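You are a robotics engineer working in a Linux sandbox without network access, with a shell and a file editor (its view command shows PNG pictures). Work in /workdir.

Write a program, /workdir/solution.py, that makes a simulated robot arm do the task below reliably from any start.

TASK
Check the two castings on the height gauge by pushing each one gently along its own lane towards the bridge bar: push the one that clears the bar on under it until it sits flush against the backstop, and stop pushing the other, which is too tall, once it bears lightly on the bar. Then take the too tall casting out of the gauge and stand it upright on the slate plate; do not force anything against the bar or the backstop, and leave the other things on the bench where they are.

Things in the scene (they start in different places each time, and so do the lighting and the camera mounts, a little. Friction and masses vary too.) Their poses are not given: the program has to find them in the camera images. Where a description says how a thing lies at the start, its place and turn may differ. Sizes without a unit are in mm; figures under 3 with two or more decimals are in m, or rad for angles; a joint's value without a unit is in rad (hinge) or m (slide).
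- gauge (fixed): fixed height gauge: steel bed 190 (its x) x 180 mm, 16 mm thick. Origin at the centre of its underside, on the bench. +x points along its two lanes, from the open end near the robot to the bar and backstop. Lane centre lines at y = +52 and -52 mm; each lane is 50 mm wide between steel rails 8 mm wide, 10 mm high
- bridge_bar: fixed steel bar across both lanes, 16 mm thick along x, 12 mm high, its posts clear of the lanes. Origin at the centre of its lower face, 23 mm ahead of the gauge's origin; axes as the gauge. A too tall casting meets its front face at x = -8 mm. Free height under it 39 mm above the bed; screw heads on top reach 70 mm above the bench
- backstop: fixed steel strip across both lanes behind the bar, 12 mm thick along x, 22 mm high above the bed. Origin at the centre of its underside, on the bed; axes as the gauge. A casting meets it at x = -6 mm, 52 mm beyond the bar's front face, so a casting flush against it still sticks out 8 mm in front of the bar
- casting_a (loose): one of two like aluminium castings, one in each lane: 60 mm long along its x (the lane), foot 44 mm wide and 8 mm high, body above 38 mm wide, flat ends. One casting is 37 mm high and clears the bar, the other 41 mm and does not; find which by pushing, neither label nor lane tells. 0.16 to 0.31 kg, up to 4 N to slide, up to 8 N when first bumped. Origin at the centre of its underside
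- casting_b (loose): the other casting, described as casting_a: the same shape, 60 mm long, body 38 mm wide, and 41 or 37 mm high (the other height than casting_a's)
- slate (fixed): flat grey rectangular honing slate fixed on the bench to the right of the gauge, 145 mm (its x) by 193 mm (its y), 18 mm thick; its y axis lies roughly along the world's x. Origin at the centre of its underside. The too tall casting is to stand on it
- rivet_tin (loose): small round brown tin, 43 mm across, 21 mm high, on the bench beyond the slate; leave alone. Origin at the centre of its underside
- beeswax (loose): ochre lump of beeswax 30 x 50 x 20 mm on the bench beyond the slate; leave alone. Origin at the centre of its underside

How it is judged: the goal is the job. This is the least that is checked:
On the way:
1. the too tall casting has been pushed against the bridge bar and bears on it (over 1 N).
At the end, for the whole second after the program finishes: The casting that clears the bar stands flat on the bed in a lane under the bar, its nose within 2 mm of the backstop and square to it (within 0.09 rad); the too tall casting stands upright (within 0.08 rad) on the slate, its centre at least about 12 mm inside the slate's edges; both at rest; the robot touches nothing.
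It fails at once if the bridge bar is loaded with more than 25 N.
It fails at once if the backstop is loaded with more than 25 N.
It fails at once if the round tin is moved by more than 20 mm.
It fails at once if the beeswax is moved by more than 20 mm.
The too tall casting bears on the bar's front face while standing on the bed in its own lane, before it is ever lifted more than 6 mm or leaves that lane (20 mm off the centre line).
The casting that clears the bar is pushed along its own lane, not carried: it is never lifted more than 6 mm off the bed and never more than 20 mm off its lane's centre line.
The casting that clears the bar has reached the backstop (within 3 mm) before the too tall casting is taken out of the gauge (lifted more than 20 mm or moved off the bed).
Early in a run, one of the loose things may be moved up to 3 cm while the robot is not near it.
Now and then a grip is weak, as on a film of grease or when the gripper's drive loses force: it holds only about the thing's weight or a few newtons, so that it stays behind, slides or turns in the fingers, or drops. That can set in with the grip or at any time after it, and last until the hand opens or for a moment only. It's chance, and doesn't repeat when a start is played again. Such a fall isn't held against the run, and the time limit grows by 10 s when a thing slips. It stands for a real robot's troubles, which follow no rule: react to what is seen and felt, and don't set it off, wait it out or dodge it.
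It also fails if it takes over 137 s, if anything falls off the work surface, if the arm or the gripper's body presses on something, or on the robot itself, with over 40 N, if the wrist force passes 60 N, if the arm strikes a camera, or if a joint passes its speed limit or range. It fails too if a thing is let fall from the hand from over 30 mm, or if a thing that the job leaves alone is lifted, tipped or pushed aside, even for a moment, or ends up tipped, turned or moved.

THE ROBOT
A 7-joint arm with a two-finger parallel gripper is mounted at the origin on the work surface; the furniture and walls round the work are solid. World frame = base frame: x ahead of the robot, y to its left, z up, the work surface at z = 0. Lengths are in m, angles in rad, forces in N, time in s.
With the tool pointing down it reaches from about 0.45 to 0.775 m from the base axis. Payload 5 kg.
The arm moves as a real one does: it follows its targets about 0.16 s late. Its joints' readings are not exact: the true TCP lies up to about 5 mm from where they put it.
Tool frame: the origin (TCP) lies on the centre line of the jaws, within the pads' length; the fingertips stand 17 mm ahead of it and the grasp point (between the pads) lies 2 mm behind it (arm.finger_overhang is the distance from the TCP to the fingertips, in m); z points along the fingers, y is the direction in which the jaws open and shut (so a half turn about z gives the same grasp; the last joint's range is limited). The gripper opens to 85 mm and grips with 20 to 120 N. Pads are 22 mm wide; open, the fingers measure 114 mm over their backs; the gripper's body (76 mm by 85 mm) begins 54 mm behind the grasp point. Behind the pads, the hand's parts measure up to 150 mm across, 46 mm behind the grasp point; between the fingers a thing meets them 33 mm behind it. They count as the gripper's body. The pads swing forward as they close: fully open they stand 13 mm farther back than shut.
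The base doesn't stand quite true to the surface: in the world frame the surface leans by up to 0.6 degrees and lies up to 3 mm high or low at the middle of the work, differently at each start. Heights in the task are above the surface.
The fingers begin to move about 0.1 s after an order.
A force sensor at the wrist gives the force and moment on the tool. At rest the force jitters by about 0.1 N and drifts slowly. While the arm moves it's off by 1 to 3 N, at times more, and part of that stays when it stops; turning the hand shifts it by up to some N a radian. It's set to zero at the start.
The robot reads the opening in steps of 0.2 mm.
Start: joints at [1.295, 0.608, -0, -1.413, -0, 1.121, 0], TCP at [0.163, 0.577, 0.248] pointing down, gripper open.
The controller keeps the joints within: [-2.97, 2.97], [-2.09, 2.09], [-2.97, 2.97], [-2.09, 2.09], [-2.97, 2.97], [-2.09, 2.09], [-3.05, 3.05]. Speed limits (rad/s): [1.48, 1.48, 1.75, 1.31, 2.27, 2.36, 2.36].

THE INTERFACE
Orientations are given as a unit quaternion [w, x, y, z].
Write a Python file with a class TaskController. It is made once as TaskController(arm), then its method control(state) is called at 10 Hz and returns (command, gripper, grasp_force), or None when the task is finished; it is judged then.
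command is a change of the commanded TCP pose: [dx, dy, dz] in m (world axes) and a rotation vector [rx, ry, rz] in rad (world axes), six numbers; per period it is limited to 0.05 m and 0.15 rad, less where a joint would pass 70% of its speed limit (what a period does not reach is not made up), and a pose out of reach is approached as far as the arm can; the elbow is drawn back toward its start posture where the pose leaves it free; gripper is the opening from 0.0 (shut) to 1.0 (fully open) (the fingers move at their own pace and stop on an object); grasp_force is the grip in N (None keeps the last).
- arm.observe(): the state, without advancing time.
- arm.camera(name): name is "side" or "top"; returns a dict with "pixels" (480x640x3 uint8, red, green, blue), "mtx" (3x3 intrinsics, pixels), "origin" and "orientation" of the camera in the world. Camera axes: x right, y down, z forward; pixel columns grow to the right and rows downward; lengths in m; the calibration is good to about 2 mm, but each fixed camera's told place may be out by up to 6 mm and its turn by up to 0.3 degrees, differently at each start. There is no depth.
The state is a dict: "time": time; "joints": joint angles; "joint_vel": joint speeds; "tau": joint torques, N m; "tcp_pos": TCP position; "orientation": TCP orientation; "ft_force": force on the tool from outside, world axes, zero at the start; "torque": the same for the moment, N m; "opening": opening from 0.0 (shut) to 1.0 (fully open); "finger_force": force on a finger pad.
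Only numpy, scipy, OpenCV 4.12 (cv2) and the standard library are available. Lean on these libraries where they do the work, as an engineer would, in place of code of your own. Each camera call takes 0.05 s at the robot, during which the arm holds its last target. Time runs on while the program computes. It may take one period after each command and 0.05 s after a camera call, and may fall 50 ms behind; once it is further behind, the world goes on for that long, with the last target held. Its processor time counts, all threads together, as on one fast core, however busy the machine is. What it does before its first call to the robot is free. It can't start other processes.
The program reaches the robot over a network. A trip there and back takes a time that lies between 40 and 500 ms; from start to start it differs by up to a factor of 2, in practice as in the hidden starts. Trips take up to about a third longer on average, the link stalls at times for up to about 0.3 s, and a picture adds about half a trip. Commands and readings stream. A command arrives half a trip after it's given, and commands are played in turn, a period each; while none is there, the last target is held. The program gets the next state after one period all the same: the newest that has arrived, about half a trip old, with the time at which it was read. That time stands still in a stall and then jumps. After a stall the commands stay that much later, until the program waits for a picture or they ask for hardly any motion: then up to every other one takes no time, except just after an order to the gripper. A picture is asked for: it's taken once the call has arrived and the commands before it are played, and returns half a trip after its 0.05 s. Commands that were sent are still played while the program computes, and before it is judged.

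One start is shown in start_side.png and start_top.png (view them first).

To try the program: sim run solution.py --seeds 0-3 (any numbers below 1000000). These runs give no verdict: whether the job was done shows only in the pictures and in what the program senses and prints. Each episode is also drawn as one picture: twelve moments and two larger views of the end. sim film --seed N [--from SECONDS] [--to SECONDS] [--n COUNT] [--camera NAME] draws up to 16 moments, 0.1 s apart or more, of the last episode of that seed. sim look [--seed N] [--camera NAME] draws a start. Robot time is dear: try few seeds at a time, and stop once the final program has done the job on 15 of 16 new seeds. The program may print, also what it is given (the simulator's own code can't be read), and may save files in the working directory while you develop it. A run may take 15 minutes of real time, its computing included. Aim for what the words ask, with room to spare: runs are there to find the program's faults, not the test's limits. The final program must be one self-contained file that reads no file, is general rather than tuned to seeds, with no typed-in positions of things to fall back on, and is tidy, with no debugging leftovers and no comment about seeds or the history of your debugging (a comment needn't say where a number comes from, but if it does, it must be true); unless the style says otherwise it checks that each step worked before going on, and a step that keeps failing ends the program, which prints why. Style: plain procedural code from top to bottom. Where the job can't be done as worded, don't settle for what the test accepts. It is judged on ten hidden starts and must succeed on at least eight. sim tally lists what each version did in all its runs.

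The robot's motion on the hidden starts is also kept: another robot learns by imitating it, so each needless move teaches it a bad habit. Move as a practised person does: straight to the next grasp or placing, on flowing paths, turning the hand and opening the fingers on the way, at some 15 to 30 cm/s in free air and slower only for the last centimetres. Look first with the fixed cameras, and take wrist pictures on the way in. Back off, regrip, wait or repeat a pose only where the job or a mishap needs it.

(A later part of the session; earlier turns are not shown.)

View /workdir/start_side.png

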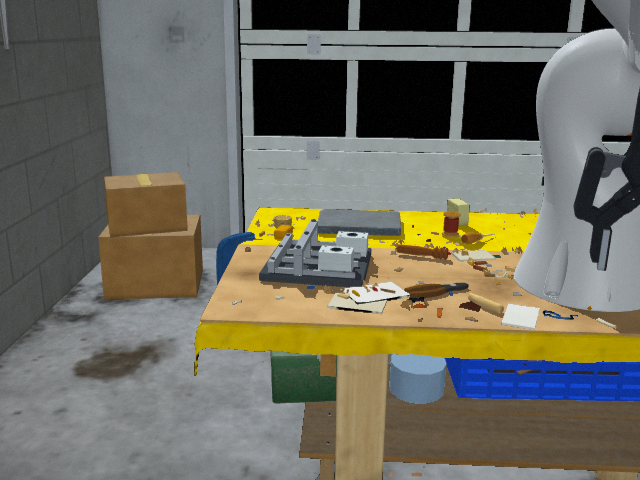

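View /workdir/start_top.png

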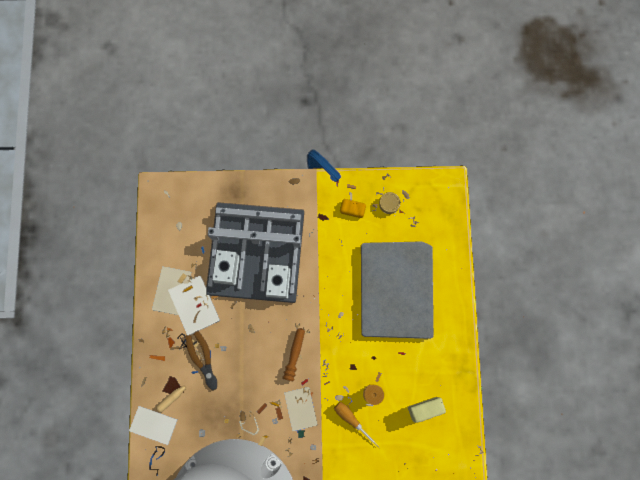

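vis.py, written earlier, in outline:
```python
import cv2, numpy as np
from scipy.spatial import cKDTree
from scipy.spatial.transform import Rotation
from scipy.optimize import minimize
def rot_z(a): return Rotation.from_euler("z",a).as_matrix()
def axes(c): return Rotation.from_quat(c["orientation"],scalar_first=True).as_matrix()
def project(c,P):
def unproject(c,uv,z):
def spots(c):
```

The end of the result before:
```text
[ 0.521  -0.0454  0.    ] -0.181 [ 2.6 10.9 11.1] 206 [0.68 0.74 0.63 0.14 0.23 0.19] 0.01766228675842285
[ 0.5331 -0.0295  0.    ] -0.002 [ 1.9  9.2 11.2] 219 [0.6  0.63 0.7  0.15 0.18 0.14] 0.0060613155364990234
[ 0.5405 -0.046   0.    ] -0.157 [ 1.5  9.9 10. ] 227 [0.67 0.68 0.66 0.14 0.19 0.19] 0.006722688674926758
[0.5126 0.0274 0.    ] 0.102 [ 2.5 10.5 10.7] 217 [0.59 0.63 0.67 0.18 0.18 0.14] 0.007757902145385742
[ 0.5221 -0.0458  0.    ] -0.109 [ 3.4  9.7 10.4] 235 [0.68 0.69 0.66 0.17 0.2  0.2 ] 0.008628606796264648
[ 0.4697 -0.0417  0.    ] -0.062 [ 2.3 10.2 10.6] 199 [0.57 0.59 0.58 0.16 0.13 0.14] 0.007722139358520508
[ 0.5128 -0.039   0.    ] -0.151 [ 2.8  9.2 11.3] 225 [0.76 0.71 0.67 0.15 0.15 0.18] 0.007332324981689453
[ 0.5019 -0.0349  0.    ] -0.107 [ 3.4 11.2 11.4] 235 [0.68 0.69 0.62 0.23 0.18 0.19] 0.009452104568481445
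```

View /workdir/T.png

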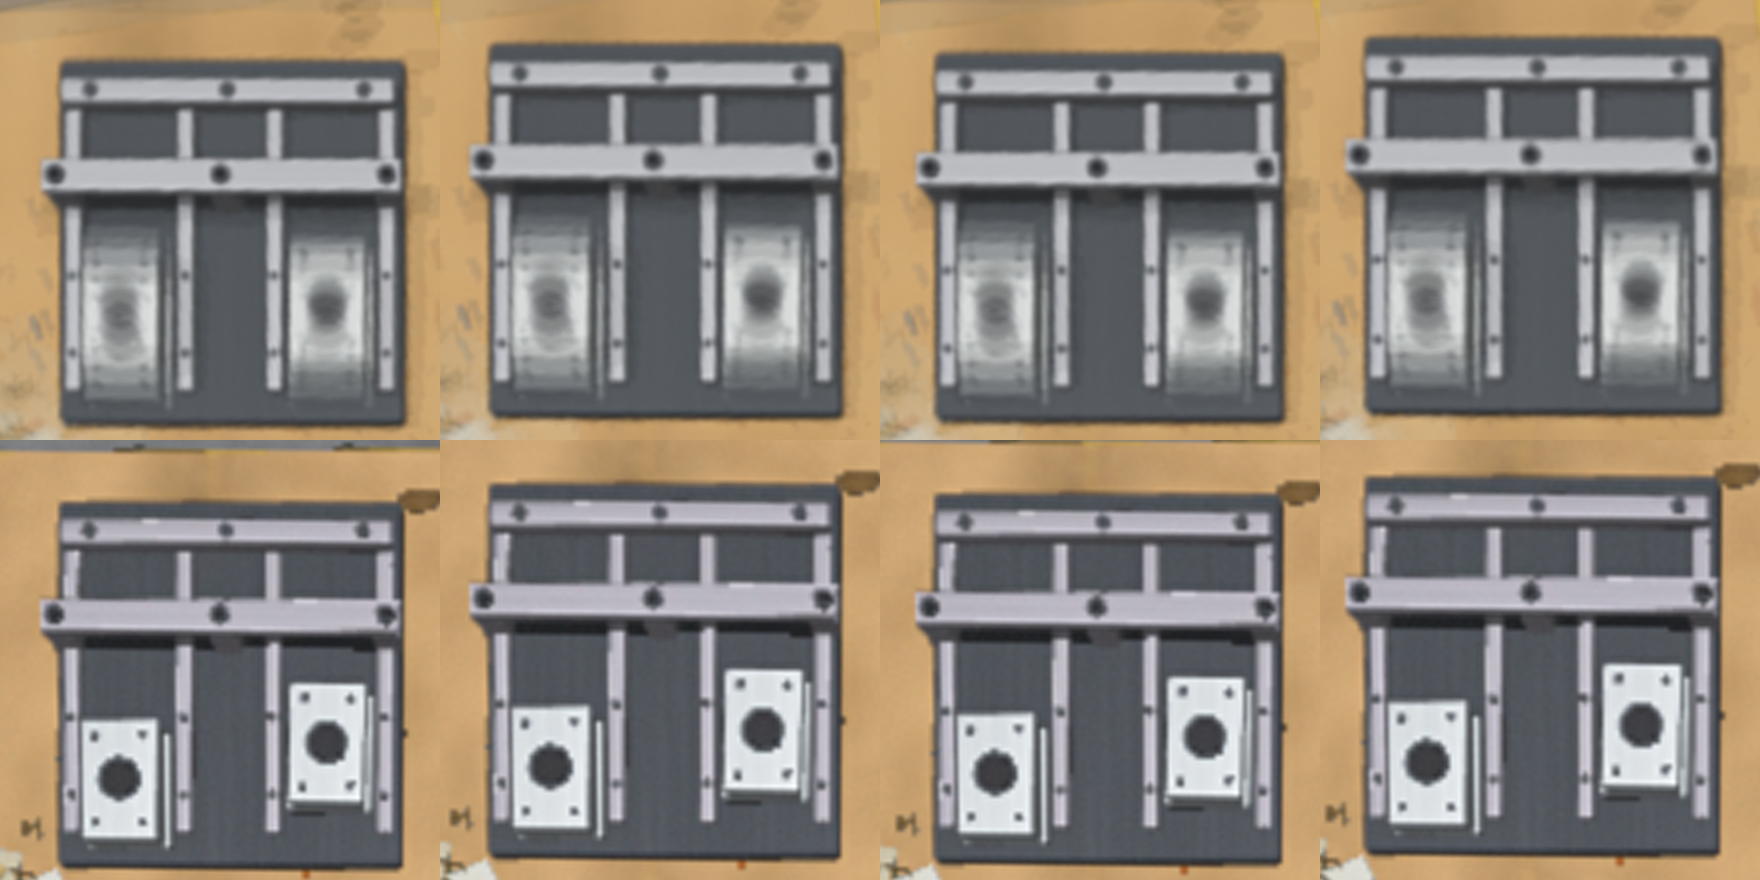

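```bash
cd /workdir; { sed '/^if __name__/,$d' vis.py; cat <<'E'
import pickle,time
class TaskController:
    def __init__(s,arm):
        s.arm=arm; s.log=[]; s.pics=[]; s.g=s.job(); s.open=1.0
    def control(s,st):
        s.st=st
        try: c=next(s.g)
        except StopIteration:
            pickle.dump((s.log,s.pics,s.info),open(f"/workdir/data/e_{s.info[0][0]:.3f}.pkl","wb")); return None
        s.log.append((st,s.p.copy())); return c,s.open,20
    def step(s,p,r):
        c=np.r_[p-s.p,(r*s.r.inv()).as_rotvec()]; s.p=p; s.r=r; return c
    def go(s,p,r,v=.2):
        p0,r0=s.p,s.r; n=int(max(np.linalg.norm(p-p0)/v*15,(r*r0.inv()).magnitude()*15,4))
        for i in range(1,n+1):
            u=i/n;u=u*u*(3-2*u)
            yield s.step(p0+u*(p-p0),Rotation.from_rotvec(u*(r*r0.inv()).as_rotvec())*r0)
    def wait(s,n):
        for i in range(n): yield np.zeros(6)
    def snap(s):
        yield from s.wait(3)
        s.pics.append((s.arm.camera("top"),s.arm.camera("side"),s.arm.observe(),s.p))
    def job(s):
        s.p=s.st["tcp_pos"].copy(); s.r=Rotation.from_quat(s.st["orientation"],scalar_first=True)
        o,yaw,*_=find_gauge(s.arm.camera("top")); s.info=(o,yaw)
        W=lambda *q:o+rot_z(yaw)@q
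        def ori(p):
            lean=np.arcsin(max(0,.42-np.hypot(*p[:2]))/.28)
            return Rotation.from_euler("z",yaw)*Rotation.from_euler("y",lean)*Rotation.from_euler("x",np.pi)
        s.open=.15
        for q in [(-.09,.22,.10),(-.105,.052,.10),(-.105,.052,.053)]:
            yield from s.go(W(*q),ori(W(*q))); yield from s.snap()
        for lane in (.052,-.052):
            x=-.105
            if lane<0:
                for q in [(-.105,.052,.10),(-.105,lane,.10)]:
                    yield from s.go(W(*q),ori(W(*q)))
                yield from s.snap()
                yield from s.go(W(x,lane,.053),ori(W(x,lane,.053))); yield from s.wait(8)
            f0=s.st["ft_force"]
            while x<.01:
                x+=.0003 if -.068<x<-.044 or x>-.018 else .0015
                yield s.step(W(x,lane,.053),ori(W(x,lane,.053)))
                if -(s.st["ft_force"]-f0)@rot_z(yaw)[:,0]>9: break
            yield from s.wait(12)
            yield from s.snap()
            yield from s.go(W(x-.01,lane,.053),ori(W(x-.01,lane,.053)))
E
} > exp.py; sim run exp.py --seeds 1; ls data pics
```

```text
seed 1: ran (48.89 s)
  peaks (forces smoothed over 0.04 s; joint_speed as a share of its limit): {'wrist_N': 39.29, 'joint_speed': 0.32}
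seed 1 drawn, picture: /workdir/pics/film_9_1.png
1 run
data:
e_0.513.pkl
p00_64176.pkl
p01_36146.pkl
p02_32760.pkl
p03_93418.pkl
p04_89111.pkl
p05_36318.pkl
p06_78448.pkl
p07_99715.pkl

pics:
film_9_1.png
look_1.png
look_2.png
look_3.png
look_4.png
```

```bash
cd /workdir; cat > an.py <<'E'
import pickle,sys,numpy as np,cv2
from vis import *
log,pics,(o,yaw)=pickle.load(open(sys.argv[1],"rb"))
R=rot_z(yaw); np.set_printoptions(suppress=True,precision=2,linewidth=200)
for i,(st,p) in enumerate(log):
    if i>60: print(i,f"{st['time']:.2f}",(p-o)@R*1e3,(st["tcp_pos"]-o)@R*1e3,st["ft_force"]@R,st["torque"]@R,f"{st['opening']*85:.1f} {st['finger_force']:.1f}")
T=[]
for top,side,st,p in pics:
    row=[]
    for c in (top,side):
        u,v=project(c,p+[.03,0,0]).astype(int)
        row.append(cv2.resize(c["pixels"][v-60:v+60,u-80:u+80,::-1],None,fx=3,fy=3,interpolation=cv2.INTER_CUBIC))
    T.append(np.hstack(row))
cv2.imwrite("T.png",np.hstack([np.vstack(T[:3]),np.vstack(T[3:6])]))
E
python3 an.py data/e_0.513.pkl
```

View /workdir/T.png

View /workdir/pics/film_9_1.png

```text
61 10.62 [-99.  52.  53.] [-105.01   52.     53.  ] [-0.72  0.37  0.25] [ 0.   -0.04 -0.  ] 12.7 0.0
62 10.75 [-97.5  52.   53. ] [-105.   52.   53.] [-0.75  0.33  0.3 ] [ 0.   -0.05  0.  ] 12.7 0.0
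63 10.83 [-96.  52.  53.] [-104.92   52.     53.  ] [-0.91  0.2   0.11] [-0.   -0.04 -0.  ] 12.7 0.0
64 10.93 [-94.5  52.   53. ] [-104.31   52.01   53.  ] [-0.92  0.21  0.24] [-0.   -0.03  0.  ] 12.7 0.0
65 11.03 [-93.  52.  53.] [-103.15   52.01   53.  ] [-0.92  0.27  0.3 ] [ 0.   -0.03  0.01] 12.7 0.0
66 11.14 [-91.5  52.   53. ] [-101.65   51.99   53.  ] [-0.79  0.28 -0.3 ] [ 0.01 -0.02 -0.  ] 12.7 0.0
67 11.25 [-90.  52.  53.] [-100.06   52.     53.  ] [-0.87  0.11  0.1 ] [ 0.01 -0.02 -0.  ] 12.7 0.0
68 11.36 [-88.5  52.   53. ] [-98.46  52.    53.  ] [-0.7   0.22 -0.03] [ 0.   -0.01 -0.  ] 12.7 0.0
69 11.45 [-87.  52.  53.] [-97.08  51.99  53.  ] [-0.84 -0.1  -0.12] [-0.   -0.   -0.01] 12.7 0.0
70 11.54 [-85.5  52.   53. ] [-95.75  52.    53.  ] [-1.15  0.02  0.14] [ 0.01 -0.   -0.01] 12.7 0.0
71 11.65 [-84.  52.  53.] [-94.34  52.    53.  ] [-1.06 -0.08 -0.07] [ 0.01  0.01 -0.  ] 12.7 0.0
72 11.76 [-82.5  52.   53. ] [-92.85  52.    53.  ] [-0.67  0.1  -0.19] [ 0.  0. -0.] 12.7 0.0
73 11.85 [-81.  52.  53.] [-91.79  52.    53.01] [-1.27 -0.12  0.15] [ 0.    0.01 -0.01] 12.7 0.0
74 11.92 [-79.5  52.   53. ] [-90.93  52.    53.01] [-1.13  0.15 -0.14] [ 0.01  0.02 -0.  ] 12.7 0.0
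75 12.03 [-78.  52.  53.] [-89.3   52.06  53.  ] [-1.73  0.23  0.03] [ 0.07  0.16 -0.  ] 12.7 0.3
76 12.16 [-76.5  52.   53. ] [-87.5   52.01  52.99] [-1.28  0.12 -0.27] [ 0.    0.11 -0.01] 12.7 0.2
77 12.26 [-75.  52.  53.] [-86.01  52.    52.99] [-1.44  0.45 -0.37] [ 0.01  0.11 -0.01] 12.7 0.2
78 12.36 [-73.5  52.   53. ] [-84.51  52.    52.98] [-1.38  0.15 -0.37] [ 0.    0.1  -0.01] 12.7 0.2
79 12.46 [-72.  52.  53.] [-83.02  52.01  52.98] [-1.63  0.16 -0.11] [ 0.    0.1  -0.01] 12.7 0.2
80 12.56 [-70.5  52.   53. ] [-81.52  52.    52.98] [-1.3   0.16 -0.15] [ 0.01  0.1  -0.01] 12.7 0.2
81 12.65 [-69.  52.  53.] [-80.14  52.    52.98] [-1.46  0.49  0.07] [ 0.01  0.1  -0.  ] 12.7 0.2
82 12.75 [-67.5  52.   53. ] [-78.64  52.01  52.98] [-1.89  0.14 -0.03] [ 0.01  0.1  -0.  ] 12.7 0.2
83 12.83 [-67.2  52.   53. ] [-77.39  52.    52.99] [-1.46  0.22 -0.37] [ 0.01  0.09 -0.01] 12.7 0.2
84 12.94 [-66.9  52.   53. ] [-75.77  51.97  52.98] [-1.2   0.39 -0.26] [ 0.    0.1  -0.01] 12.7 0.2
85 13.06 [-66.6  52.   53. ] [-74.03  52.05  52.98] [-1.58  0.23 -0.29] [ 0.01  0.09 -0.01] 12.7 0.2
86 13.16 [-66.3  52.   53. ] [-72.52  52.01  52.98] [-1.75  0.15 -0.27] [ 0.01  0.1  -0.01] 12.7 0.2
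87 13.25 [-66.  52.  53.] [-71.14  51.98  52.98] [-1.17  0.4  -0.23] [ 0.    0.09 -0.01] 12.7 0.2
88 13.33 [-65.7  52.   53. ] [-69.9   52.04  52.98] [-1.21  0.42 -0.41] [0.01 0.11 0.  ] 12.7 0.2
89 13.38 [-65.4  52.   53. ] [-69.27  52.03  52.98] [-1.19  0.43 -0.28] [ 0.01  0.09 -0.01] 12.7 0.2
90 13.56 [-65.1  52.   53. ] [-67.56  52.    52.99] [-1.21  0.27 -0.17] [ 0.01  0.1  -0.  ] 12.7 0.2
91 13.64 [-64.8  52.   53. ] [-67.18  52.01  52.99] [-1.26  0.25 -0.46] [ 0.01  0.09 -0.01] 12.7 0.2
92 13.76 [-64.5  52.   53. ] [-66.77  52.    52.98] [-1.34  0.34 -0.33] [ 0.01  0.11 -0.01] 12.7 0.2
93 13.86 [-64.2  52.   53. ] [-66.46  52.    52.98] [-1.21  0.49 -0.65] [ 0.01  0.1  -0.  ] 12.7 0.2
94 13.94 [-63.9  52.   53. ] [-66.2   52.01  52.98] [-1.32  0.37 -0.67] [ 0.01  0.11 -0.01] 12.7 0.2
95 14.05 [-63.6  52.   53. ] [-65.88  52.01  52.98] [-1.23  0.37 -0.54] [ 0.01  0.11 -0.  ] 12.7 0.2
96 14.14 [-63.3  52.   53. ] [-65.6   51.99  52.98] [-1.48  0.37 -0.44] [ 0.01  0.1  -0.  ] 12.7 0.2
97 14.24 [-63.  52.  53.] [-65.3   52.01  52.98] [-1.28  0.52 -0.44] [ 0.01  0.1  -0.  ] 12.7 0.2
98 14.32 [-62.7  52.   53. ] [-65.05  52.01  52.98] [-1.38  0.45 -0.46] [ 0.    0.11 -0.01] 12.7 0.2
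99 14.39 [-62.4  52.   53. ] [-64.85  52.01  52.98] [-1.39  0.32 -0.55] [ 0.01  0.11 -0.  ] 12.7 0.2
100 14.52 [-62.1  52.   53. ] [-64.47  52.    52.98] [-1.6   0.47 -0.54] [ 0.    0.11 -0.01] 12.7 0.2
101 14.63 [-61.8  52.   53. ] [-64.12  52.    52.99] [-1.33  0.23 -0.67] [ 0.01  0.11 -0.  ] 12.7 0.2
102 14.70 [-61.5  52.   53. ] [-63.92  52.    52.98] [-1.19  0.43 -0.56] [ 0.01  0.1  -0.01] 12.7 0.2
103 14.80 [-61.2  52.   53. ] [-63.63  52.01  52.98] [-1.44  0.45 -0.57] [0.01 0.1  0.  ] 12.7 0.2
104 14.90 [-60.9  52.   53. ] [-63.33  52.01  52.98] [-1.43  0.5  -0.55] [ 0.01  0.11 -0.  ] 12.7 0.2
105 15.06 [-60.6  52.   53. ] [-62.85  52.01  52.99] [-1.32  0.41 -0.65] [ 0.01  0.11 -0.  ] 12.7 0.2
106 15.16 [-60.3  52.   53. ] [-62.56  52.    52.98] [-1.53  0.28 -0.39] [ 0.01  0.11 -0.  ] 12.7 0.2
107 15.25 [-60.  52.  53.] [-62.28  52.    52.99] [-1.5   0.32 -0.67] [ 0.01  0.11 -0.01] 12.7 0.2
108 15.35 [-59.7  52.   53. ] [-61.98  52.    52.98] [-1.37  0.19 -0.47] [ 0.01  0.1  -0.01] 12.7 0.2
109 15.43 [-59.4  52.   53. ] [-61.75  52.    52.98] [-1.35  0.06 -0.41] [ 0.01  0.1  -0.01] 12.7 0.2
110 15.53 [-59.1  52.   53. ] [-61.42  52.    52.99] [-1.48  0.24 -0.68] [ 0.01  0.11 -0.01] 12.7 0.2
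111 15.65 [-58.8  52.   53. ] [-61.07  52.    52.99] [-1.53  0.13 -0.75] [ 0.    0.11 -0.  ] 12.7 0.2
112 15.73 [-58.5  52.   53. ] [-60.83  51.96  52.98] [-1.47  0.25 -0.73] [-0.    0.11 -0.01] 12.7 0.2
113 15.83 [-58.2  52.   53. ] [-60.52  52.02  52.98] [-1.58  0.26 -0.68] [ 0.01  0.11 -0.01] 12.7 0.2
114 15.94 [-57.9  52.   53. ] [-60.2   52.01  52.98] [-1.55  0.15 -0.62] [ 0.01  0.11 -0.01] 12.7 0.2
115 16.06 [-57.6  52.   53. ] [-59.85  52.    52.98] [-1.76 -0.   -0.83] [ 0.01  0.11 -0.01] 12.7 0.2
116 16.12 [-57.3  52.   53. ] [-59.65  52.    52.99] [-1.86  0.1  -0.58] [ 0.    0.1  -0.01] 12.7 0.2
117 16.26 [-57.  52.  53.] [-59.26  52.01  52.98] [-1.74  0.14 -0.47] [ 0.01  0.1  -0.01] 12.7 0.2
118 16.32 [-56.7  52.   53. ] [-59.05  52.    52.99] [-1.61  0.25 -0.43] [ 0.01  0.11 -0.  ] 12.7 0.2
119 16.45 [-56.4  52.   53. ] [-58.68  52.01  52.98] [-1.64  0.11 -0.48] [0.01 0.1  0.  ] 12.7 0.2
120 16.56 [-56.1  52.   53. ] [-58.35  52.01  52.98] [-1.74  0.13 -0.79] [ 0.01  0.11 -0.01] 12.7 0.2
121 16.64 [-55.8  52.   53. ] [-58.1   52.    52.98] [-1.49  0.16 -0.47] [ 0.    0.11 -0.01] 12.7 0.2
122 16.74 [-55.5  52.   53. ] [-57.79  51.96  52.98] [-1.64  0.25 -0.27] [ 0.    0.11 -0.01] 12.7 0.2
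123 16.86 [-55.2  52.   53. ] [-57.45  52.05  52.99] [-1.71  0.3  -0.56] [ 0.02  0.11 -0.01] 12.7 0.2
124 16.94 [-54.9  52.   53. ] [-57.2   52.01  52.99] [-1.73  0.16 -0.24] [ 0.    0.11 -0.  ] 12.7 0.2
125 17.05 [-54.6  52.   53. ] [-56.88  52.    52.98] [-1.74  0.13 -0.33] [ 0.01  0.1  -0.  ] 12.7 0.2
126 17.16 [-54.3  52.   53. ] [-56.56  52.    52.98] [-1.65  0.29 -0.31] [ 0.02  0.1  -0.01] 12.7 0.2
127 17.25 [-54.  52.  53.] [-56.27  52.    52.98] [-1.67  0.31 -0.43] [ 0.01  0.1  -0.01] 12.7 0.2
128 17.32 [-53.7  52.   53. ] [-56.06  52.    52.98] [-1.78  0.24 -0.56] [ 0.02  0.1  -0.01] 12.7 0.2
129 17.42 [-53.4  52.   53. ] [-55.78  52.    52.98] [-1.71  0.3  -0.5 ] [ 0.   0.1 -0. ] 12.7 0.2
130 17.48 [-53.1  52.   53. ] [-55.6   52.01  52.98] [-1.6   0.33 -0.36] [-0.    0.1  -0.01] 12.7 0.2
131 17.61 [-52.8  52.   53. ] [-55.2   52.    52.98] [-1.79  0.35 -0.44] [ 0.    0.1  -0.01] 12.7 0.2
132 17.68 [-52.5  52.   53. ] [-55.    51.99  52.98] [-1.8   0.19 -0.29] [ 0.01  0.1  -0.  ] 12.7 0.2
133 17.77 [-52.2  52.   53. ] [-54.69  52.    52.98] [-1.64  0.4  -0.37] [0.02 0.11 0.01] 12.7 0.2
134 17.94 [-51.9  52.   53. ] [-54.2   52.01  52.98] [-1.47  0.43 -0.32] [ 0.   0.1 -0. ] 12.7 0.2
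135 18.04 [-51.6  52.   53. ] [-53.9   52.    52.98] [-1.64  0.48 -0.42] [0.01 0.1  0.  ] 12.7 0.2
136 18.15 [-51.3  52.   53. ] [-53.7   51.99  52.96] [-3.45  0.17  0.35] [-0.03  0.5  -0.01] 12.7 1.2
137 18.26 [-51.  52.  53.] [-53.59  51.98  52.93] [-6.07  0.01  3.07] [-0.05  1.05 -0.04] 12.7 2.6
138 18.35 [-50.7  52.   53. ] [-53.51  51.98  52.92] [-8.62 -0.04  5.77] [-0.07  1.55 -0.04] 12.7 3.8
139 18.45 [-50.7  52.   53. ] [-53.43  51.98  52.91] [-11.88   0.16   8.95] [-0.07  2.12 -0.05] 12.7 5.3
140 18.56 [-50.7  52.   53. ] [-53.35  51.99  52.9 ] [-15.05  -0.14  12.29] [-0.07  2.75 -0.06] 12.7 6.9
141 18.62 [-50.7  52.   53. ] [-53.29  51.99  52.89] [-16.87  -0.06  14.07] [-0.06  3.12 -0.08] 12.7 7.9
142 18.70 [-50.7  52.   53. ] [-53.24  51.98  52.88] [-18.87   0.14  16.42] [-0.08  3.55 -0.08] 12.7 9.0
143 18.80 [-50.7  52.   53. ] [-53.17  51.96  52.86] [-21.78  -0.39  19.13] [-0.16  4.11 -0.09] 12.7 10.4
144 18.93 [-50.7  52.   53. ] [-53.07  51.99  52.84] [-25.7    0.09  23.25] [-0.07  4.87 -0.1 ] 12.7 12.4
145 19.03 [-50.7  52.   53. ] [-53.02  52.    52.83] [-28.1   -0.03  25.65] [-0.06  5.34 -0.12] 12.7 13.5
146 19.09 [-50.7  52.   53. ] [-53.    52.    52.82] [-28.69   0.06  26.31] [-0.06  5.47 -0.11] 12.7 13.9
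147 19.24 [-50.7  52.   53. ] [-52.99  52.    52.81] [-29.3    0.35  27.05] [-0.06  5.59 -0.12] 12.7 14.2
148 19.35 [-50.7  52.   53. ] [-52.98  52.    52.81] [-29.46   0.28  26.97] [-0.05  5.62 -0.11] 12.7 14.3
149 19.44 [-50.7  52.   53. ] [-52.98  52.    52.81] [-29.43   0.32  26.91] [-0.06  5.63 -0.12] 12.7 14.3
150 19.52 [-50.7  52.   53. ] [-52.98  52.    52.81] [-29.49   0.1   27.09] [-0.05  5.63 -0.12] 12.7 14.3
151 19.66 [-50.7  52.   53. ] [-52.99  52.    52.81] [-29.53   0.16  27.11] [-0.03  5.62 -0.11] 12.7 14.3
152 19.75 [-50.7  52.   53. ] [-52.98  52.    52.82] [-29.44   0.23  26.95] [-0.02  5.62 -0.11] 12.7 14.3
153 19.83 [-50.7  52.   53. ] [-52.98  52.01  52.81] [-29.43   0.29  26.81] [-0.02  5.61 -0.11] 12.7 14.3
154 19.92 [-52.26  52.    53.  ] [-52.97  52.01  52.81] [-29.4    0.29  27.01] [-0.02  5.62 -0.11] 12.7 14.2
155 21.41 [-55.7  52.   53. ] [-52.97  51.95  52.81] [-29.19  -0.51  26.62] [-0.19  5.58 -0.12] 12.7 14.2
156 21.54 [-59.14  52.    53.  ] [-52.97  51.96  52.82] [-29.24  -0.59  26.8 ] [-0.19  5.58 -0.12] 12.7 14.2
157 21.63 [-60.7  52.   53. ] [-52.97  51.95  52.81] [-29.16  -0.6   26.97] [-0.2   5.59 -0.13] 12.7 14.2
158 21.71 [-67.62  52.    60.34] [-52.97  51.95  52.81] [-29.33  -0.55  26.83] [-0.2   5.59 -0.13] 12.7 14.2
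159 21.84 [-82.85  52.    76.5 ] [-53.    51.95  52.81] [-27.78  -0.49  25.68] [-0.19  5.28 -0.11] 12.7 13.4
160 21.95 [-98.08  52.    92.66] [-53.18  51.99  52.86] [-19.23  -0.29  17.  ] [-0.09  3.63 -0.09] 12.7 9.2
161 22.00 [-105.   52.  100.] [-53.38  51.97  52.87] [-12.21  -0.31  10.13] [-0.08  2.22 -0.06] 12.7 5.6
162 22.09 [-105.     46.24  100.  ] [-54.21  52.02  52.97] [-0.41  0.19  0.23] [ 0.   -0.02 -0.  ] 12.7 0.0
163 22.25 [-105.     31.38  100.  ] [-58.26  52.01  53.04] [-0.22  0.09 -0.42] [ 0.   -0.01 -0.01] 12.7 0.0
164 22.35 [-105.     11.07  100.  ] [-61.97  52.    55.25] [-0.23 -0.09 -0.98] [ 0.   -0.05 -0.  ] 12.7 0.0
165 22.45 [-105.    -11.07  100.  ] [-69.92  52.    63.19] [ 0.28 -0.08 -1.06] [ 0.01 -0.05 -0.  ] 12.7 0.0
166 22.55 [-105.    -31.38  100.  ] [-82.07  52.02  76.16] [-0.78  0.13 -0.12] [-0. -0.  0.] 12.7 0.0
167 22.63 [-105.    -46.24  100.  ] [-91.95  52.04  86.75] [-1.85 -0.34  1.18] [0.01 0.02 0.  ] 12.7 0.0
168 22.68 [-105.  -52.  100.] [-96.57  51.74  91.62] [-1.45  0.13  1.86] [0.04 0.03 0.  ] 12.7 0.0
169 22.77 [-105.  -52.  100.] [-101.23   49.59   96.44] [-1.43  1.52  1.21] [ 0.08  0.01 -0.  ] 12.7 0.0
170 22.94 [-105.  -52.  100.] [-104.13   31.5    99.48] [-0.82  1.79  0.9 ] [ 0.06 -0.03 -0.  ] 12.7 0.0
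171 23.05 [-105.  -52.  100.] [-104.33   12.03   99.85] [-0.73  0.95 -0.55] [ 0.03 -0.02  0.01] 12.7 0.0
172 23.14 [-105.    -52.     92.66] [-104.36   -6.42   99.95] [-0.87  0.01 -0.62] [-0.   -0.03  0.  ] 12.7 0.0
173 24.64 [-105.   -52.    76.5] [-105.    -52.    100.01] [-0.68  0.38 -0.23] [ 0.01 -0.02 -0.  ] 12.7 0.0
174 24.73 [-105.    -52.     60.34] [-104.99  -52.    100.01] [-0.59  0.48 -0.07] [-0.   -0.01 -0.  ] 12.7 0.0
175 24.76 [-105.  -52.   53.] [-105.01  -52.    100.  ] [-0.74  0.42 -0.04] [ 0.01 -0.02  0.  ] 12.7 0.0
176 24.94 [-105.  -52.   53.] [-105.  -52.  100.] [-0.69  0.4  -0.04] [-0.   -0.02 -0.  ] 12.7 0.0
177 25.02 [-105.  -52.   53.] [-104.94  -52.01   99.68] [-0.53  0.32  0.96] [ 0.   -0.01 -0.  ] 12.7 0.0
178 25.14 [-105.  -52.   53.] [-104.95  -51.99   96.07] [-0.5   0.33  0.8 ] [ 0.   -0.01  0.01] 12.7 0.0
179 25.22 [-105.  -52.   53.] [-104.84  -52.01   91.95] [-0.6   0.46  1.88] [-0.   -0.02 -0.  ] 12.7 0.0
180 25.34 [-105.  -52.   53.] [-104.69  -52.06   77.88] [-0.91  0.17  0.09] [ 0.01 -0.01 -0.  ] 12.7 0.0
181 25.43 [-105.  -52.   53.] [-104.82  -52.04   66.39] [-1.    0.06 -0.  ] [ 0.   -0.02  0.  ] 12.7 0.0
182 25.53 [-105.  -52.   53.] [-105.01  -52.     58.18] [-0.72 -0.09 -1.46] [ 0.   -0.02 -0.  ] 12.7 0.0
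183 25.62 [-105.  -52.   53.] [-105.05  -51.99   54.97] [-0.66  0.   -0.56] [ 0.   -0.01 -0.  ] 12.7 0.0
184 25.70 [-103.5  -52.    53. ] [-105.03  -51.99   53.88] [-0.44  0.13 -0.19] [ 0.01 -0.01  0.01] 12.7 0.0
185 25.82 [-102.  -52.   53.] [-105.02  -52.     53.25] [-0.74  0.32  0.07] [ 0.   -0.02 -0.  ] 12.7 0.0
186 25.93 [-100.5  -52.    53. ] [-105.01  -52.01   53.08] [-0.71  0.44  0.27] [ 0.   -0.01  0.  ] 12.7 0.0
187 26.03 [-99. -52.  53.] [-105.    -52.02   53.03] [-0.72  0.29  0.21] [ 0.01 -0.01  0.  ] 12.7 0.0
188 26.12 [-97.5 -52.   53. ] [-105.    -52.01   53.02] [-0.54  0.39  0.1 ] [-0.   -0.02  0.01] 12.7 0.0
189 26.24 [-96. -52.  53.] [-105.01  -52.     53.  ] [-0.53  0.21 -0.07] [ 0.01 -0.01  0.  ] 12.7 0.0
190 26.34 [-94.5 -52.   53. ] [-104.59  -51.95   53.  ] [-0.53  0.42  0.03] [ 0.01 -0.01 -0.  ] 12.7 0.0
191 26.44 [-93. -52.  53.] [-103.56  -52.     53.01] [-0.86  0.14 -0.08] [ 0.01 -0.01  0.  ] 12.7 0.0
192 26.50 [-91.5 -52.   53. ] [-102.83  -52.     53.  ] [-0.87  0.21 -0.4 ] [ 0.   -0.   -0.01] 12.7 0.0
193 26.62 [-90. -52.  53.] [-101.05  -52.01   53.  ] [-1.05  0.15 -0.25] [ 0.  0. -0.] 12.7 0.0
194 26.74 [-88.5 -52.   53. ] [-99.35 -52.01  53.  ] [-1.12 -0.1   0.15] [ 0.    0.   -0.01] 12.7 0.0
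195 26.80 [-87. -52.  53.] [-98.48 -51.97  53.01] [-1.26 -0.14  0.36] [ 0.01 -0.01 -0.  ] 12.7 0.0
196 26.92 [-85.5 -52.   53. ] [-96.71 -52.    53.  ] [-1.06  0.23  0.12] [ 0.    0.01 -0.01] 12.7 0.0
197 27.01 [-84. -52.  53.] [-95.34 -51.99  53.01] [-1.    0.29 -0.01] [0.01 0.01 0.  ] 12.7 0.0
198 27.07 [-82.5 -52.   53. ] [-94.46 -52.    53.01] [-1.    0.22  0.12] [0.   0.01 0.  ] 12.7 0.0
199 27.24 [-81. -52.  53.] [-92.05 -52.    53.01] [-1.    0.25  0.08] [ 0.01  0.01 -0.01] 12.7 0.0
200 27.34 [-79.5 -52.   53. ] [-90.73 -52.    53.01] [-0.86  0.15 -0.11] [0.01 0.01 0.  ] 12.7 0.0
201 27.42 [-78. -52.  53.] [-89.67 -52.01  53.  ] [-0.96  0.24 -0.12] [ 0.    0.01 -0.01] 12.7 0.0
202 27.54 [-76.5 -52.   53. ] [-87.83 -52.01  53.  ] [-0.75  0.11  0.03] [0.01 0.01 0.  ] 12.7 0.0
203 27.64 [-75. -52.  53.] [-86.33 -52.02  53.01] [-0.81  0.16 -0.36] [ 0.01  0.01 -0.01] 12.7 0.0
204 27.72 [-73.5 -52.   53. ] [-85.22 -51.99  53.  ] [-1.04  0.34  0.01] [ 0.    0.01 -0.  ] 12.7 0.0
205 27.83 [-72. -52.  53.] [-83.45 -51.98  53.01] [-0.87  0.3   0.22] [ 0.01  0.   -0.  ] 12.7 0.0
206 27.94 [-70.5 -52.   53. ] [-81.88 -51.99  52.99] [-1.39  0.36  0.16] [-0.    0.14 -0.01] 12.7 0.3
207 28.04 [-69. -52.  53.] [-80.4  -52.    52.99] [-1.29  0.27 -0.18] [ 0.    0.12 -0.01] 12.7 0.3
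< truncated lines 148-178 >
... 0.01  0.12 -0.  ] 12.7 0.2
239 31.23 [-58.2 -52.   53. ] [-60.56 -51.97  52.98] [-1.51  0.4  -0.59] [ 0.02  0.11 -0.01] 12.7 0.2
240 31.28 [-57.9 -52.   53. ] [-60.41 -51.98  52.98] [-1.43  0.18 -0.44] [ 0.02  0.13 -0.  ] 12.7 0.2
241 31.39 [-57.6 -52.   53. ] [-60.09 -51.99  52.98] [-1.53  0.3  -0.41] [ 0.01  0.11 -0.  ] 12.7 0.2
242 31.54 [-57.3 -52.   53. ] [-59.63 -52.    52.98] [-1.37  0.17 -0.56] [ 0.01  0.12 -0.01] 12.7 0.2
243 31.62 [-57. -52.  53.] [-59.39 -51.98  52.98] [-1.58  0.09 -0.5 ] [ 0.01  0.12 -0.02] 12.7 0.2
244 31.73 [-56.7 -52.   53. ] [-59.08 -51.98  52.98] [-1.79  0.09 -0.38] [ 0.01  0.12 -0.  ] 12.7 0.2
245 31.82 [-56.4 -52.   53. ] [-58.82 -51.99  52.98] [-1.82  0.25 -0.32] [ 0.02  0.12 -0.01] 12.7 0.2
246 31.93 [-56.1 -52.   53. ] [-58.46 -51.99  52.99] [-1.64  0.29 -0.55] [ 0.01  0.12 -0.01] 12.7 0.2
247 32.04 [-55.8 -52.   53. ] [-58.13 -51.99  52.98] [-1.56  0.21 -0.38] [0.01 0.12 0.  ] 12.7 0.2
248 32.14 [-55.5 -52.   53. ] [-57.84 -51.99  52.98] [-1.54  0.25 -0.68] [ 0.01  0.12 -0.01] 12.7 0.2
249 32.18 [-55.2 -52.   53. ] [-57.71 -52.    52.98] [-1.67  0.29 -0.55] [ 0.01  0.12 -0.01] 12.7 0.2
250 32.34 [-54.9 -52.   53. ] [-57.24 -51.99  52.98] [-1.65  0.31 -0.49] [ 0.01  0.11 -0.  ] 12.7 0.2
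251 32.39 [-54.6 -52.   53. ] [-57.09 -51.99  52.98] [-1.54  0.25 -0.6 ] [ 0.01  0.12 -0.01] 12.7 0.2
252 32.54 [-54.3 -52.   53. ] [-56.64 -51.99  52.98] [-1.67  0.39 -0.36] [ 0.01  0.12 -0.  ] 12.7 0.2
253 32.62 [-54. -52.  53.] [-56.42 -52.    52.97] [-1.9   0.28 -0.52] [ 0.01  0.12 -0.  ] 12.7 0.2
254 32.73 [-53.7 -52.   53. ] [-56.07 -51.99  52.98] [-1.87  0.05 -0.4 ] [ 0.01  0.12 -0.01] 12.7 0.2
255 32.84 [-53.4 -52.   53. ] [-55.73 -51.99  52.99] [-1.88  0.26 -0.38] [ 0.01  0.11 -0.01] 12.7 0.2
256 32.94 [-53.1 -52.   53. ] [-55.43 -51.99  52.98] [-1.6   0.42 -0.14] [ 0.01  0.12 -0.01] 12.7 0.2
257 33.02 [-52.8 -52.   53. ] [-55.21 -51.99  52.98] [-1.85  0.11 -0.17] [ 0.    0.12 -0.01] 12.7 0.2
258 33.08 [-52.5 -52.   53. ] [-55.02 -52.    52.98] [-1.89  0.12 -0.31] [ 0.    0.12 -0.02] 12.7 0.2
259 33.23 [-52.2 -52.   53. ] [-54.59 -51.99  52.98] [-1.87  0.08 -0.19] [ 0.01  0.12 -0.01] 12.7 0.2
260 33.31 [-51.9 -52.   53. ] [-54.33 -52.    52.98] [-1.72 -0.06 -0.15] [ 0.01  0.11 -0.01] 12.7 0.2
261 33.44 [-51.6 -52.   53. ] [-53.94 -51.99  52.98] [-1.72  0.24 -0.4 ] [ 0.01  0.11 -0.  ] 12.7 0.2
262 33.52 [-51.3 -52.   53. ] [-53.71 -51.99  52.98] [-1.84  0.18 -0.4 ] [ 0.02  0.12 -0.01] 12.7 0.2
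263 33.62 [-51. -52.  53.] [-53.41 -52.    52.98] [-1.85  0.15 -0.31] [ 0.01  0.12 -0.01] 12.7 0.2
264 33.73 [-50.7 -52.   53. ] [-53.09 -51.99  52.98] [-1.66  0.21 -0.35] [ 0.02  0.12 -0.01] 12.7 0.2
265 33.83 [-50.4 -52.   53. ] [-52.77 -51.99  52.98] [-1.68  0.18 -0.57] [ 0.01  0.12 -0.01] 12.7 0.2
266 33.94 [-50.1 -52.   53. ] [-52.44 -51.99  52.99] [-1.87  0.24 -0.53] [ 0.01  0.11 -0.01] 12.7 0.2
267 33.99 [-49.8 -52.   53. ] [-52.29 -51.99  52.98] [-1.56 -0.13 -0.4 ] [ 0.01  0.12 -0.01] 12.7 0.2
268 34.14 [-49.5 -52.   53. ] [-51.83 -51.98  52.98] [-1.53  0.01 -0.48] [ 0.01  0.12 -0.  ] 12.7 0.2
269 34.24 [-49.2 -52.   53. ] [-51.53 -51.99  52.98] [-1.74  0.08 -0.39] [ 0.01  0.11 -0.01] 12.7 0.2
270 34.33 [-48.9 -52.   53. ] [-51.28 -51.99  52.98] [-1.7   0.01 -0.26] [ 0.01  0.11 -0.  ] 12.7 0.2
271 34.44 [-48.6 -52.   53. ] [-50.94 -51.99  52.98] [-1.69  0.06 -0.3 ] [ 0.    0.11 -0.01] 12.7 0.2
272 34.53 [-48.3 -52.   53. ] [-50.66 -51.99  52.98] [-1.58  0.09 -0.38] [ 0.    0.11 -0.01] 12.7 0.2
273 34.63 [-48. -52.  53.] [-50.36 -51.99  52.98] [-1.84  0.15  0.04] [ 0.01  0.11 -0.01] 12.7 0.2
274 34.74 [-47.7 -52.   53. ] [-50.04 -51.98  52.98] [-1.72  0.13 -0.36] [ 0.01  0.11 -0.01] 12.7 0.2
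275 34.79 [-47.4 -52.   53. ] [-49.89 -51.99  52.98] [-1.68 -0.02 -0.36] [ 0.01  0.12 -0.01] 12.7 0.2
276 34.94 [-47.1 -52.   53. ] [-49.44 -51.99  52.98] [-1.58 -0.07 -0.38] [ 0.01  0.11 -0.02] 12.7 0.2
277 35.03 [-46.8 -52.   53. ] [-49.16 -52.    52.98] [-1.69 -0.05 -0.3 ] [ 0.01  0.12 -0.01] 12.7 0.2
278 35.14 [-46.5 -52.   53. ] [-48.84 -52.    52.98] [-1.45  0.12 -0.29] [ 0.    0.11 -0.01] 12.7 0.2
279 35.23 [-46.2 -52.   53. ] [-48.59 -51.99  52.98] [-1.77  0.11 -0.22] [ 0.01  0.11 -0.  ] 12.7 0.2
280 35.33 [-45.9 -52.   53. ] [-48.29 -51.99  52.98] [-1.54  0.1  -0.3 ] [ 0.01  0.11 -0.01] 12.7 0.2
281 35.39 [-45.6 -52.   53. ] [-48.09 -51.99  52.99] [-1.58  0.22 -0.36] [ 0.01  0.12 -0.01] 12.7 0.2
282 35.47 [-45.3 -52.   53. ] [-47.86 -51.99  52.98] [-1.87  0.15 -0.14] [ 0.    0.12 -0.  ] 12.7 0.2
283 35.56 [-45. -52.  53.] [-47.58 -51.99  52.99] [-1.61  0.01 -0.22] [ 0.01  0.12 -0.01] 12.7 0.2
284 35.66 [-44.7 -52.   53. ] [-47.29 -51.99  52.98] [-1.8   0.15 -0.43] [ 0.01  0.11 -0.01] 12.7 0.2
285 35.83 [-44.4 -52.   53. ] [-46.78 -51.99  52.99] [-1.68  0.35 -0.24] [ 0.01  0.11 -0.  ] 12.7 0.2
286 35.92 [-44.1 -52.   53. ] [-46.48 -51.99  52.99] [-1.8   0.3  -0.06] [ 0.01  0.11 -0.02] 12.7 0.2
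287 36.02 [-43.8 -52.   53. ] [-46.19 -51.99  52.98] [-1.8   0.21 -0.29] [ 0.01  0.11 -0.01] 12.7 0.2
288 36.12 [-42.3 -52.   53. ] [-45.89 -51.99  52.98] [-1.75  0.09 -0.17] [ 0.01  0.12 -0.02] 12.7 0.2
289 36.24 [-40.8 -52.   53. ] [-45.54 -52.    52.98] [-1.81  0.26 -0.29] [ 0.02  0.11 -0.01] 12.7 0.2
290 36.33 [-39.3 -52.   53. ] [-45.26 -51.98  52.98] [-1.82  0.06 -0.34] [ 0.01  0.12 -0.01] 12.7 0.2
291 36.42 [-37.8 -52.   53. ] [-44.99 -51.99  52.98] [-1.55  0.13 -0.22] [ 0.01  0.11 -0.01] 12.7 0.2
292 36.53 [-36.3 -52.   53. ] [-44.67 -51.99  52.98] [-1.73  0.26 -0.43] [ 0.01  0.12 -0.01] 12.7 0.2
293 36.60 [-34.8 -52.   53. ] [-44.47 -51.98  52.98] [-1.71  0.03 -0.44] [ 0.01  0.11 -0.  ] 12.7 0.2
294 36.70 [-33.3 -52.   53. ] [-44.14 -51.99  52.98] [-1.87  0.07 -0.17] [ 0.01  0.13 -0.01] 12.7 0.2
295 36.82 [-31.8 -52.   53. ] [-43.22 -52.    52.97] [-1.78  0.04 -0.73] [ 0.    0.13 -0.01] 12.7 0.2
296 36.88 [-30.3 -52.   53. ] [-42.51 -51.99  52.98] [-1.72 -0.03 -0.27] [ 0.01  0.12 -0.01] 12.7 0.2
297 37.04 [-28.8 -52.   53. ] [-40.18 -51.99  52.98] [-1.66 -0.21 -0.35] [ 0.01  0.12 -0.01] 12.7 0.2
298 37.11 [-27.3 -52.   53. ] [-39.19 -52.    52.98] [-1.55  0.25 -0.37] [ 0.01  0.11 -0.01] 12.7 0.2
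299 37.19 [-25.8 -52.   53. ] [-37.95 -51.99  52.98] [-1.49  0.21 -0.53] [ 0.    0.12 -0.01] 12.7 0.2
300 37.31 [-24.3 -52.   53. ] [-36.21 -51.99  52.98] [-1.26  0.37 -0.69] [ 0.01  0.12 -0.01] 12.7 0.2
301 37.44 [-22.8 -52.   53. ] [-34.2  -52.    52.99] [-1.41  0.28 -0.51] [ 0.02  0.12 -0.  ] 12.7 0.2
302 37.52 [-21.3 -52.   53. ] [-33.08 -51.98  52.98] [-1.3   0.16 -0.23] [ 0.01  0.11 -0.01] 12.7 0.2
303 37.62 [-19.8 -52.   53. ] [-31.58 -51.99  52.98] [-1.28  0.45 -0.33] [ 0.    0.12 -0.  ] 12.7 0.2
304 37.72 [-18.3 -52.   53. ] [-30.08 -51.99  52.98] [-1.21  0.4  -0.73] [ 0.01  0.12 -0.  ] 12.7 0.2
305 37.84 [-16.8 -52.   53. ] [-28.2  -52.    52.99] [-1.48  0.09 -0.31] [ 0.01  0.11 -0.01] 12.7 0.2
306 37.91 [-16.5 -52.   53. ] [-27.2  -51.99  52.98] [-1.36  0.48 -0.36] [ 0.01  0.11 -0.  ] 12.7 0.2
307 38.01 [-16.2 -52.   53. ] [-25.71 -52.    52.98] [-1.47  0.24 -0.69] [ 0.01  0.12 -0.  ] 12.7 0.2
308 38.09 [-15.9 -52.   53. ] [-24.46 -51.99  52.98] [-1.63  0.28 -0.62] [ 0.01  0.13 -0.01] 12.7 0.2
309 38.23 [-15.6 -52.   53. ] [-22.34 -51.99  52.98] [-0.97  0.19 -0.67] [ 0.01  0.12 -0.  ] 12.7 0.2
310 38.33 [-15.3 -52.   53. ] [-20.84 -51.99  52.98] [-1.29 -0.02 -0.31] [ 0.01  0.12 -0.02] 12.7 0.2
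311 38.43 [-15. -52.  53.] [-19.33 -52.    52.98] [-1.32  0.07 -0.38] [ 0.01  0.12 -0.02] 12.7 0.2
312 38.54 [-14.7 -52.   53. ] [-17.84 -51.99  52.98] [-0.83  0.21 -0.49] [ 0.01  0.1  -0.  ] 12.7 0.2
313 38.64 [-14.4 -52.   53. ] [-17.03 -51.99  52.97] [-1.26  0.23 -0.51] [0.01 0.1  0.  ] 12.7 0.2
314 38.69 [-14.1 -52.   53. ] [-16.76 -51.99  52.98] [-1.16  0.21 -0.58] [ 0.01  0.11 -0.01] 12.7 0.2
315 38.83 [-13.8 -52.   53. ] [-16.23 -51.98  52.98] [-1.11  0.29 -0.34] [ 0.01  0.11 -0.01] 12.7 0.2
316 38.94 [-13.5 -52.   53. ] [-15.85 -51.99  52.98] [-1.5   0.36 -0.28] [ 0.01  0.11 -0.01] 12.7 0.2
317 39.01 [-13.2 -52.   53. ] [-15.65 -51.99  52.98] [-1.43  0.32 -0.25] [ 0.01  0.11 -0.01] 12.7 0.2
318 39.12 [-12.9 -52.   53. ] [-15.29 -51.99  52.98] [-1.23  0.23 -0.23] [ 0.01  0.11 -0.01] 12.7 0.2
319 39.24 [-12.6 -52.   53. ] [-14.94 -52.    52.98] [-1.46  0.43 -0.33] [ 0.01  0.11 -0.  ] 12.7 0.2
320 39.33 [-12.3 -52.   53. ] [-14.69 -52.    52.98] [-1.41  0.46 -0.41] [ 0.01  0.11 -0.  ] 12.7 0.2
321 39.40 [-12. -52.  53.] [-14.46 -51.99  52.98] [-1.51  0.38 -0.28] [ 0.01  0.11 -0.  ] 12.7 0.2
322 39.53 [-11.7 -52.   53. ] [-14.06 -51.99  52.98] [-1.45  0.21 -0.24] [ 0.01  0.11 -0.01] 12.7 0.2
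323 39.63 [-11.4 -52.   53. ] [-13.77 -51.99  52.97] [-1.22  0.24 -0.27] [ 0.01  0.11 -0.  ] 12.7 0.2
324 39.73 [-11.1 -52.   53. ] [-13.47 -51.99  52.98] [-1.44  0.55 -0.33] [0.01 0.11 0.  ] 12.7 0.2
325 39.83 [-10.8 -52.   53. ] [-13.16 -51.99  52.98] [-1.61  0.45 -0.44] [ 0.01  0.12 -0.  ] 12.7 0.2
326 39.85 [-10.5 -52.   53. ] [-13.11 -52.    52.98] [-1.55  0.35 -0.44] [ 0.01  0.12 -0.01] 12.7 0.2
327 40.02 [-10.2 -52.   53. ] [-12.59 -51.99  52.98] [-1.56  0.1  -0.5 ] [ 0.01  0.12 -0.01] 12.7 0.2
328 40.13 [ -9.9 -52.   53. ] [-12.27 -51.99  52.98] [-1.56  0.35 -0.38] [ 0.01  0.12 -0.01] 12.7 0.2
329 40.23 [ -9.6 -52.   53. ] [-11.96 -51.99  52.98] [-1.58  0.53 -0.26] [ 0.    0.11 -0.01] 12.7 0.2
330 40.33 [ -9.3 -52.   53. ] [-11.69 -51.99  52.98] [-1.62  0.4  -0.66] [ 0.01  0.11 -0.  ] 12.7 0.2
331 40.39 [ -9. -52.  53.] [-11.49 -51.99  52.98] [-1.65  0.38 -0.19] [ 0.01  0.12 -0.  ] 12.7 0.2
332 40.53 [ -8.7 -52.   53. ] [-11.06 -51.99  52.98] [-1.7   0.42 -0.37] [ 0.01  0.12 -0.  ] 12.7 0.2
333 40.61 [ -8.4 -52.   53. ] [-10.84 -51.99  52.98] [-1.57  0.22 -0.4 ] [ 0.01  0.11 -0.02] 12.7 0.2
334 40.71 [ -8.1 -52.   53. ] [-10.54 -51.99  52.98] [-1.63  0.37 -0.39] [ 0.01  0.11 -0.01] 12.7 0.2
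335 40.82 [ -7.8 -52.   53. ] [-10.22 -51.99  52.98] [-1.52  0.37 -0.32] [0.01 0.11 0.  ] 12.7 0.2
336 40.92 [ -7.5 -52.   53. ] [ -9.92 -51.98  52.98] [-1.39  0.44 -0.38] [ 0.01  0.12 -0.  ] 12.7 0.2
337 41.02 [ -7.2 -52.   53. ] [ -9.59 -51.99  52.98] [-1.35  0.42 -0.35] [0.01 0.11 0.  ] 12.7 0.2
338 41.12 [ -6.9 -52.   53. ] [ -9.31 -51.99  52.98] [-1.17  0.33 -0.27] [-0.    0.11  0.  ] 12.7 0.2
339 41.22 [ -6.6 -52.   53. ] [ -9.02 -52.    52.98] [-1.19  0.19 -0.54] [ 0.    0.11 -0.01] 12.7 0.2
340 41.32 [ -6.3 -52.   53. ] [ -8.71 -51.99  52.98] [-1.38  0.36 -0.3 ] [ 0.    0.12 -0.  ] 12.7 0.2
341 41.42 [ -6. -52.  53.] [ -8.41 -51.99  52.98] [-1.66  0.26 -0.2 ] [ 0.01  0.11 -0.01] 12.7 0.2
342 41.52 [ -5.7 -52.   53. ] [ -8.09 -51.98  52.97] [-1.61  0.32 -0.28] [ 0.01  0.11 -0.01] 12.7 0.2
343 41.60 [ -5.4 -52.   53. ] [ -7.86 -51.99  52.99] [-1.39  0.34 -0.28] [ 0.01  0.11 -0.  ] 12.7 0.2
344 41.69 [ -5.1 -52.   53. ] [ -7.58 -51.99  52.98] [-1.79  0.42 -0.25] [ 0.02  0.11 -0.  ] 12.7 0.2
345 41.83 [ -4.8 -52.   53. ] [ -7.19 -51.99  52.98] [-1.62  0.1  -0.26] [ 0.01  0.11 -0.01] 12.7 0.2
346 41.94 [ -4.5 -52.   53. ] [ -6.83 -51.99  52.99] [-1.57  0.45 -0.33] [ 0.01  0.12 -0.01] 12.7 0.2
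347 42.01 [ -4.2 -52.   53. ] [ -6.64 -51.99  52.98] [-1.55  0.31 -0.16] [ 0.01  0.11 -0.01] 12.7 0.2
348 42.12 [ -3.9 -52.   53. ] [ -6.31 -51.99  52.98] [-1.51  0.09 -0.17] [ 0.01  0.11 -0.01] 12.7 0.2
349 42.24 [ -3.6 -52.   53. ] [ -5.94 -51.99  52.98] [-1.74  0.24 -0.28] [ 0.01  0.11 -0.01] 12.7 0.2
350 42.33 [ -3.3 -52.   53. ] [ -5.69 -51.98  52.98] [-1.47  0.28 -0.29] [ 0.01  0.11 -0.01] 12.7 0.2
351 42.44 [ -3. -52.  53.] [ -5.34 -51.99  52.98] [-1.76  0.23 -0.15] [ 0.    0.12 -0.01] 12.7 0.2
352 42.53 [ -2.7 -52.   53. ] [ -5.06 -51.98  52.98] [-1.46  0.33 -0.46] [0.02 0.11 0.  ] 12.7 0.2
353 42.62 [ -2.4 -52.   53. ] [ -4.8  -51.99  52.98] [-1.52  0.38 -0.37] [ 0.    0.12 -0.01] 12.7 0.2
354 42.73 [ -2.1 -52.   53. ] [ -4.49 -51.99  52.97] [-1.59  0.35 -0.25] [ 0.01  0.11 -0.  ] 12.7 0.2
355 42.83 [ -1.8 -52.   53. ] [ -4.19 -51.99  52.98] [-1.7   0.05 -0.59] [ 0.01  0.11 -0.01] 12.7 0.2
356 42.93 [ -1.5 -52.   53. ] [ -3.86 -52.    52.98] [-1.8   0.15 -0.7 ] [ 0.01  0.12 -0.01] 12.7 0.2
357 43.00 [ -1.2 -52.   53. ] [ -3.66 -51.99  52.98] [-1.64  0.02 -0.5 ] [ 0.01  0.12 -0.01] 12.7 0.2
358 43.13 [ -0.9 -52.   53. ] [ -3.27 -51.97  52.98] [-1.83  0.12 -0.51] [ 0.01  0.11 -0.01] 12.7 0.2
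359 43.24 [ -0.6 -52.   53. ] [ -2.94 -51.99  52.98] [-1.83  0.19 -0.47] [ 0.01  0.11 -0.01] 12.7 0.2
360 43.32 [ -0.3 -52.   53. ] [ -2.71 -51.99  52.98] [-1.96  0.35 -0.45] [ 0.01  0.12 -0.  ] 12.7 0.2
361 43.41 [  0. -52.  53.] [ -2.44 -51.99  52.98] [-1.79  0.24 -0.44] [ 0.01  0.12 -0.01] 12.7 0.2
362 43.53 [  0.3 -52.   53. ] [ -2.07 -52.    52.98] [-1.87  0.37 -0.48] [0.01 0.12 0.  ] 12.7 0.2
363 43.62 [  0.6 -52.   53. ] [ -1.87 -51.99  52.97] [-2.8  -0.03 -0.2 ] [-0.05  0.39 -0.02] 12.7 0.9
364 43.74 [  0.9 -52.   53. ] [ -1.75 -52.01  52.94] [-6.27 -0.32  2.65] [-0.11  1.06 -0.03] 12.7 2.6
365 43.83 [  1.2 -52.   53. ] [ -1.67 -52.03  52.92] [-8.82 -0.42  5.42] [-0.15  1.62 -0.04] 12.7 4.0
366 43.93 [  1.2 -52.   53. ] [ -1.6  -52.03  52.91] [-11.9   -0.73   7.99] [-0.18  2.21 -0.05] 12.7 5.5
367 44.02 [  1.2 -52.   53. ] [ -1.53 -52.03  52.89] [-14.54  -0.69  10.53] [-0.21  2.75 -0.05] 12.7 6.8
368 44.12 [  1.2 -52.   53. ] [ -1.46 -52.03  52.87] [-17.43  -0.92  13.04] [-0.24  3.31 -0.07] 12.7 8.2
369 44.22 [  1.2 -52.   53. ] [ -1.39 -52.04  52.86] [-20.29  -1.04  15.71] [-0.26  3.9  -0.06] 12.7 9.7
370 44.33 [  1.2 -52.   53. ] [ -1.3  -52.04  52.84] [-23.73  -0.91  18.5 ] [-0.28  4.6  -0.07] 12.7 11.5
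371 44.42 [  1.2 -52.   53. ] [ -1.24 -52.05  52.82] [-26.7   -1.02  21.18] [-0.31  5.15 -0.08] 12.7 12.9
372 44.50 [  1.2 -52.   53. ] [ -1.18 -52.05  52.81] [-28.6   -1.03  22.92] [-0.31  5.57 -0.09] 12.7 13.9
373 44.64 [  1.2 -52.   53. ] [ -1.14 -52.05  52.79] [-30.39  -1.02  24.62] [-0.32  5.94 -0.1 ] 12.7 14.8
374 44.68 [  1.2 -52.   53. ] [ -1.14 -52.06  52.79] [-30.65  -1.17  24.77] [-0.32  5.97 -0.1 ] 12.7 14.9
375 44.78 [  1.2 -52.   53. ] [ -1.13 -52.05  52.79] [-30.94  -1.17  24.97] [-0.33  6.03 -0.1 ] 12.7 15.1
376 44.93 [  1.2 -52.   53. ] [ -1.13 -52.06  52.79] [-30.89  -1.28  25.  ] [-0.35  6.05 -0.1 ] 12.7 15.1
377 45.03 [  1.2 -52.   53. ] [ -1.13 -52.07  52.79] [-31.04  -1.3   25.04] [-0.36  6.06 -0.1 ] 12.7 15.1
378 45.13 [  1.2 -52.   53. ] [ -1.13 -52.07  52.79] [-30.94  -1.36  25.1 ] [-0.37  6.05 -0.1 ] 12.7 15.1
379 45.22 [  1.2 -52.   53. ] [ -1.13 -52.07  52.79] [-31.12  -1.39  25.21] [-0.38  6.06 -0.1 ] 12.7 15.1
380 45.34 [  1.2 -52.   53. ] [ -1.13 -52.07  52.79] [-31.08  -1.5   25.17] [-0.39  6.06 -0.1 ] 12.7 15.1
381 45.37 [ -0.36 -52.    53.  ] [ -1.13 -52.08  52.8 ] [-30.95  -1.42  25.14] [-0.4   6.06 -0.11] 12.7 15.1
382 46.84 [ -3.8 -52.   53. ] [ -1.12 -52.1   52.8 ] [-31.05  -1.82  25.02] [-0.47  6.07 -0.1 ] 12.7 15.2
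383 46.89 [ -7.24 -52.    53.  ] [ -1.13 -52.11  52.79] [-31.07  -1.87  25.08] [-0.46  6.07 -0.11] 12.7 15.2
384 47.06 [ -8.8 -52.   53. ] [ -1.13 -52.1   52.8 ] [-31.13  -1.74  25.1 ] [-0.46  6.07 -0.11] 12.7 15.2
```

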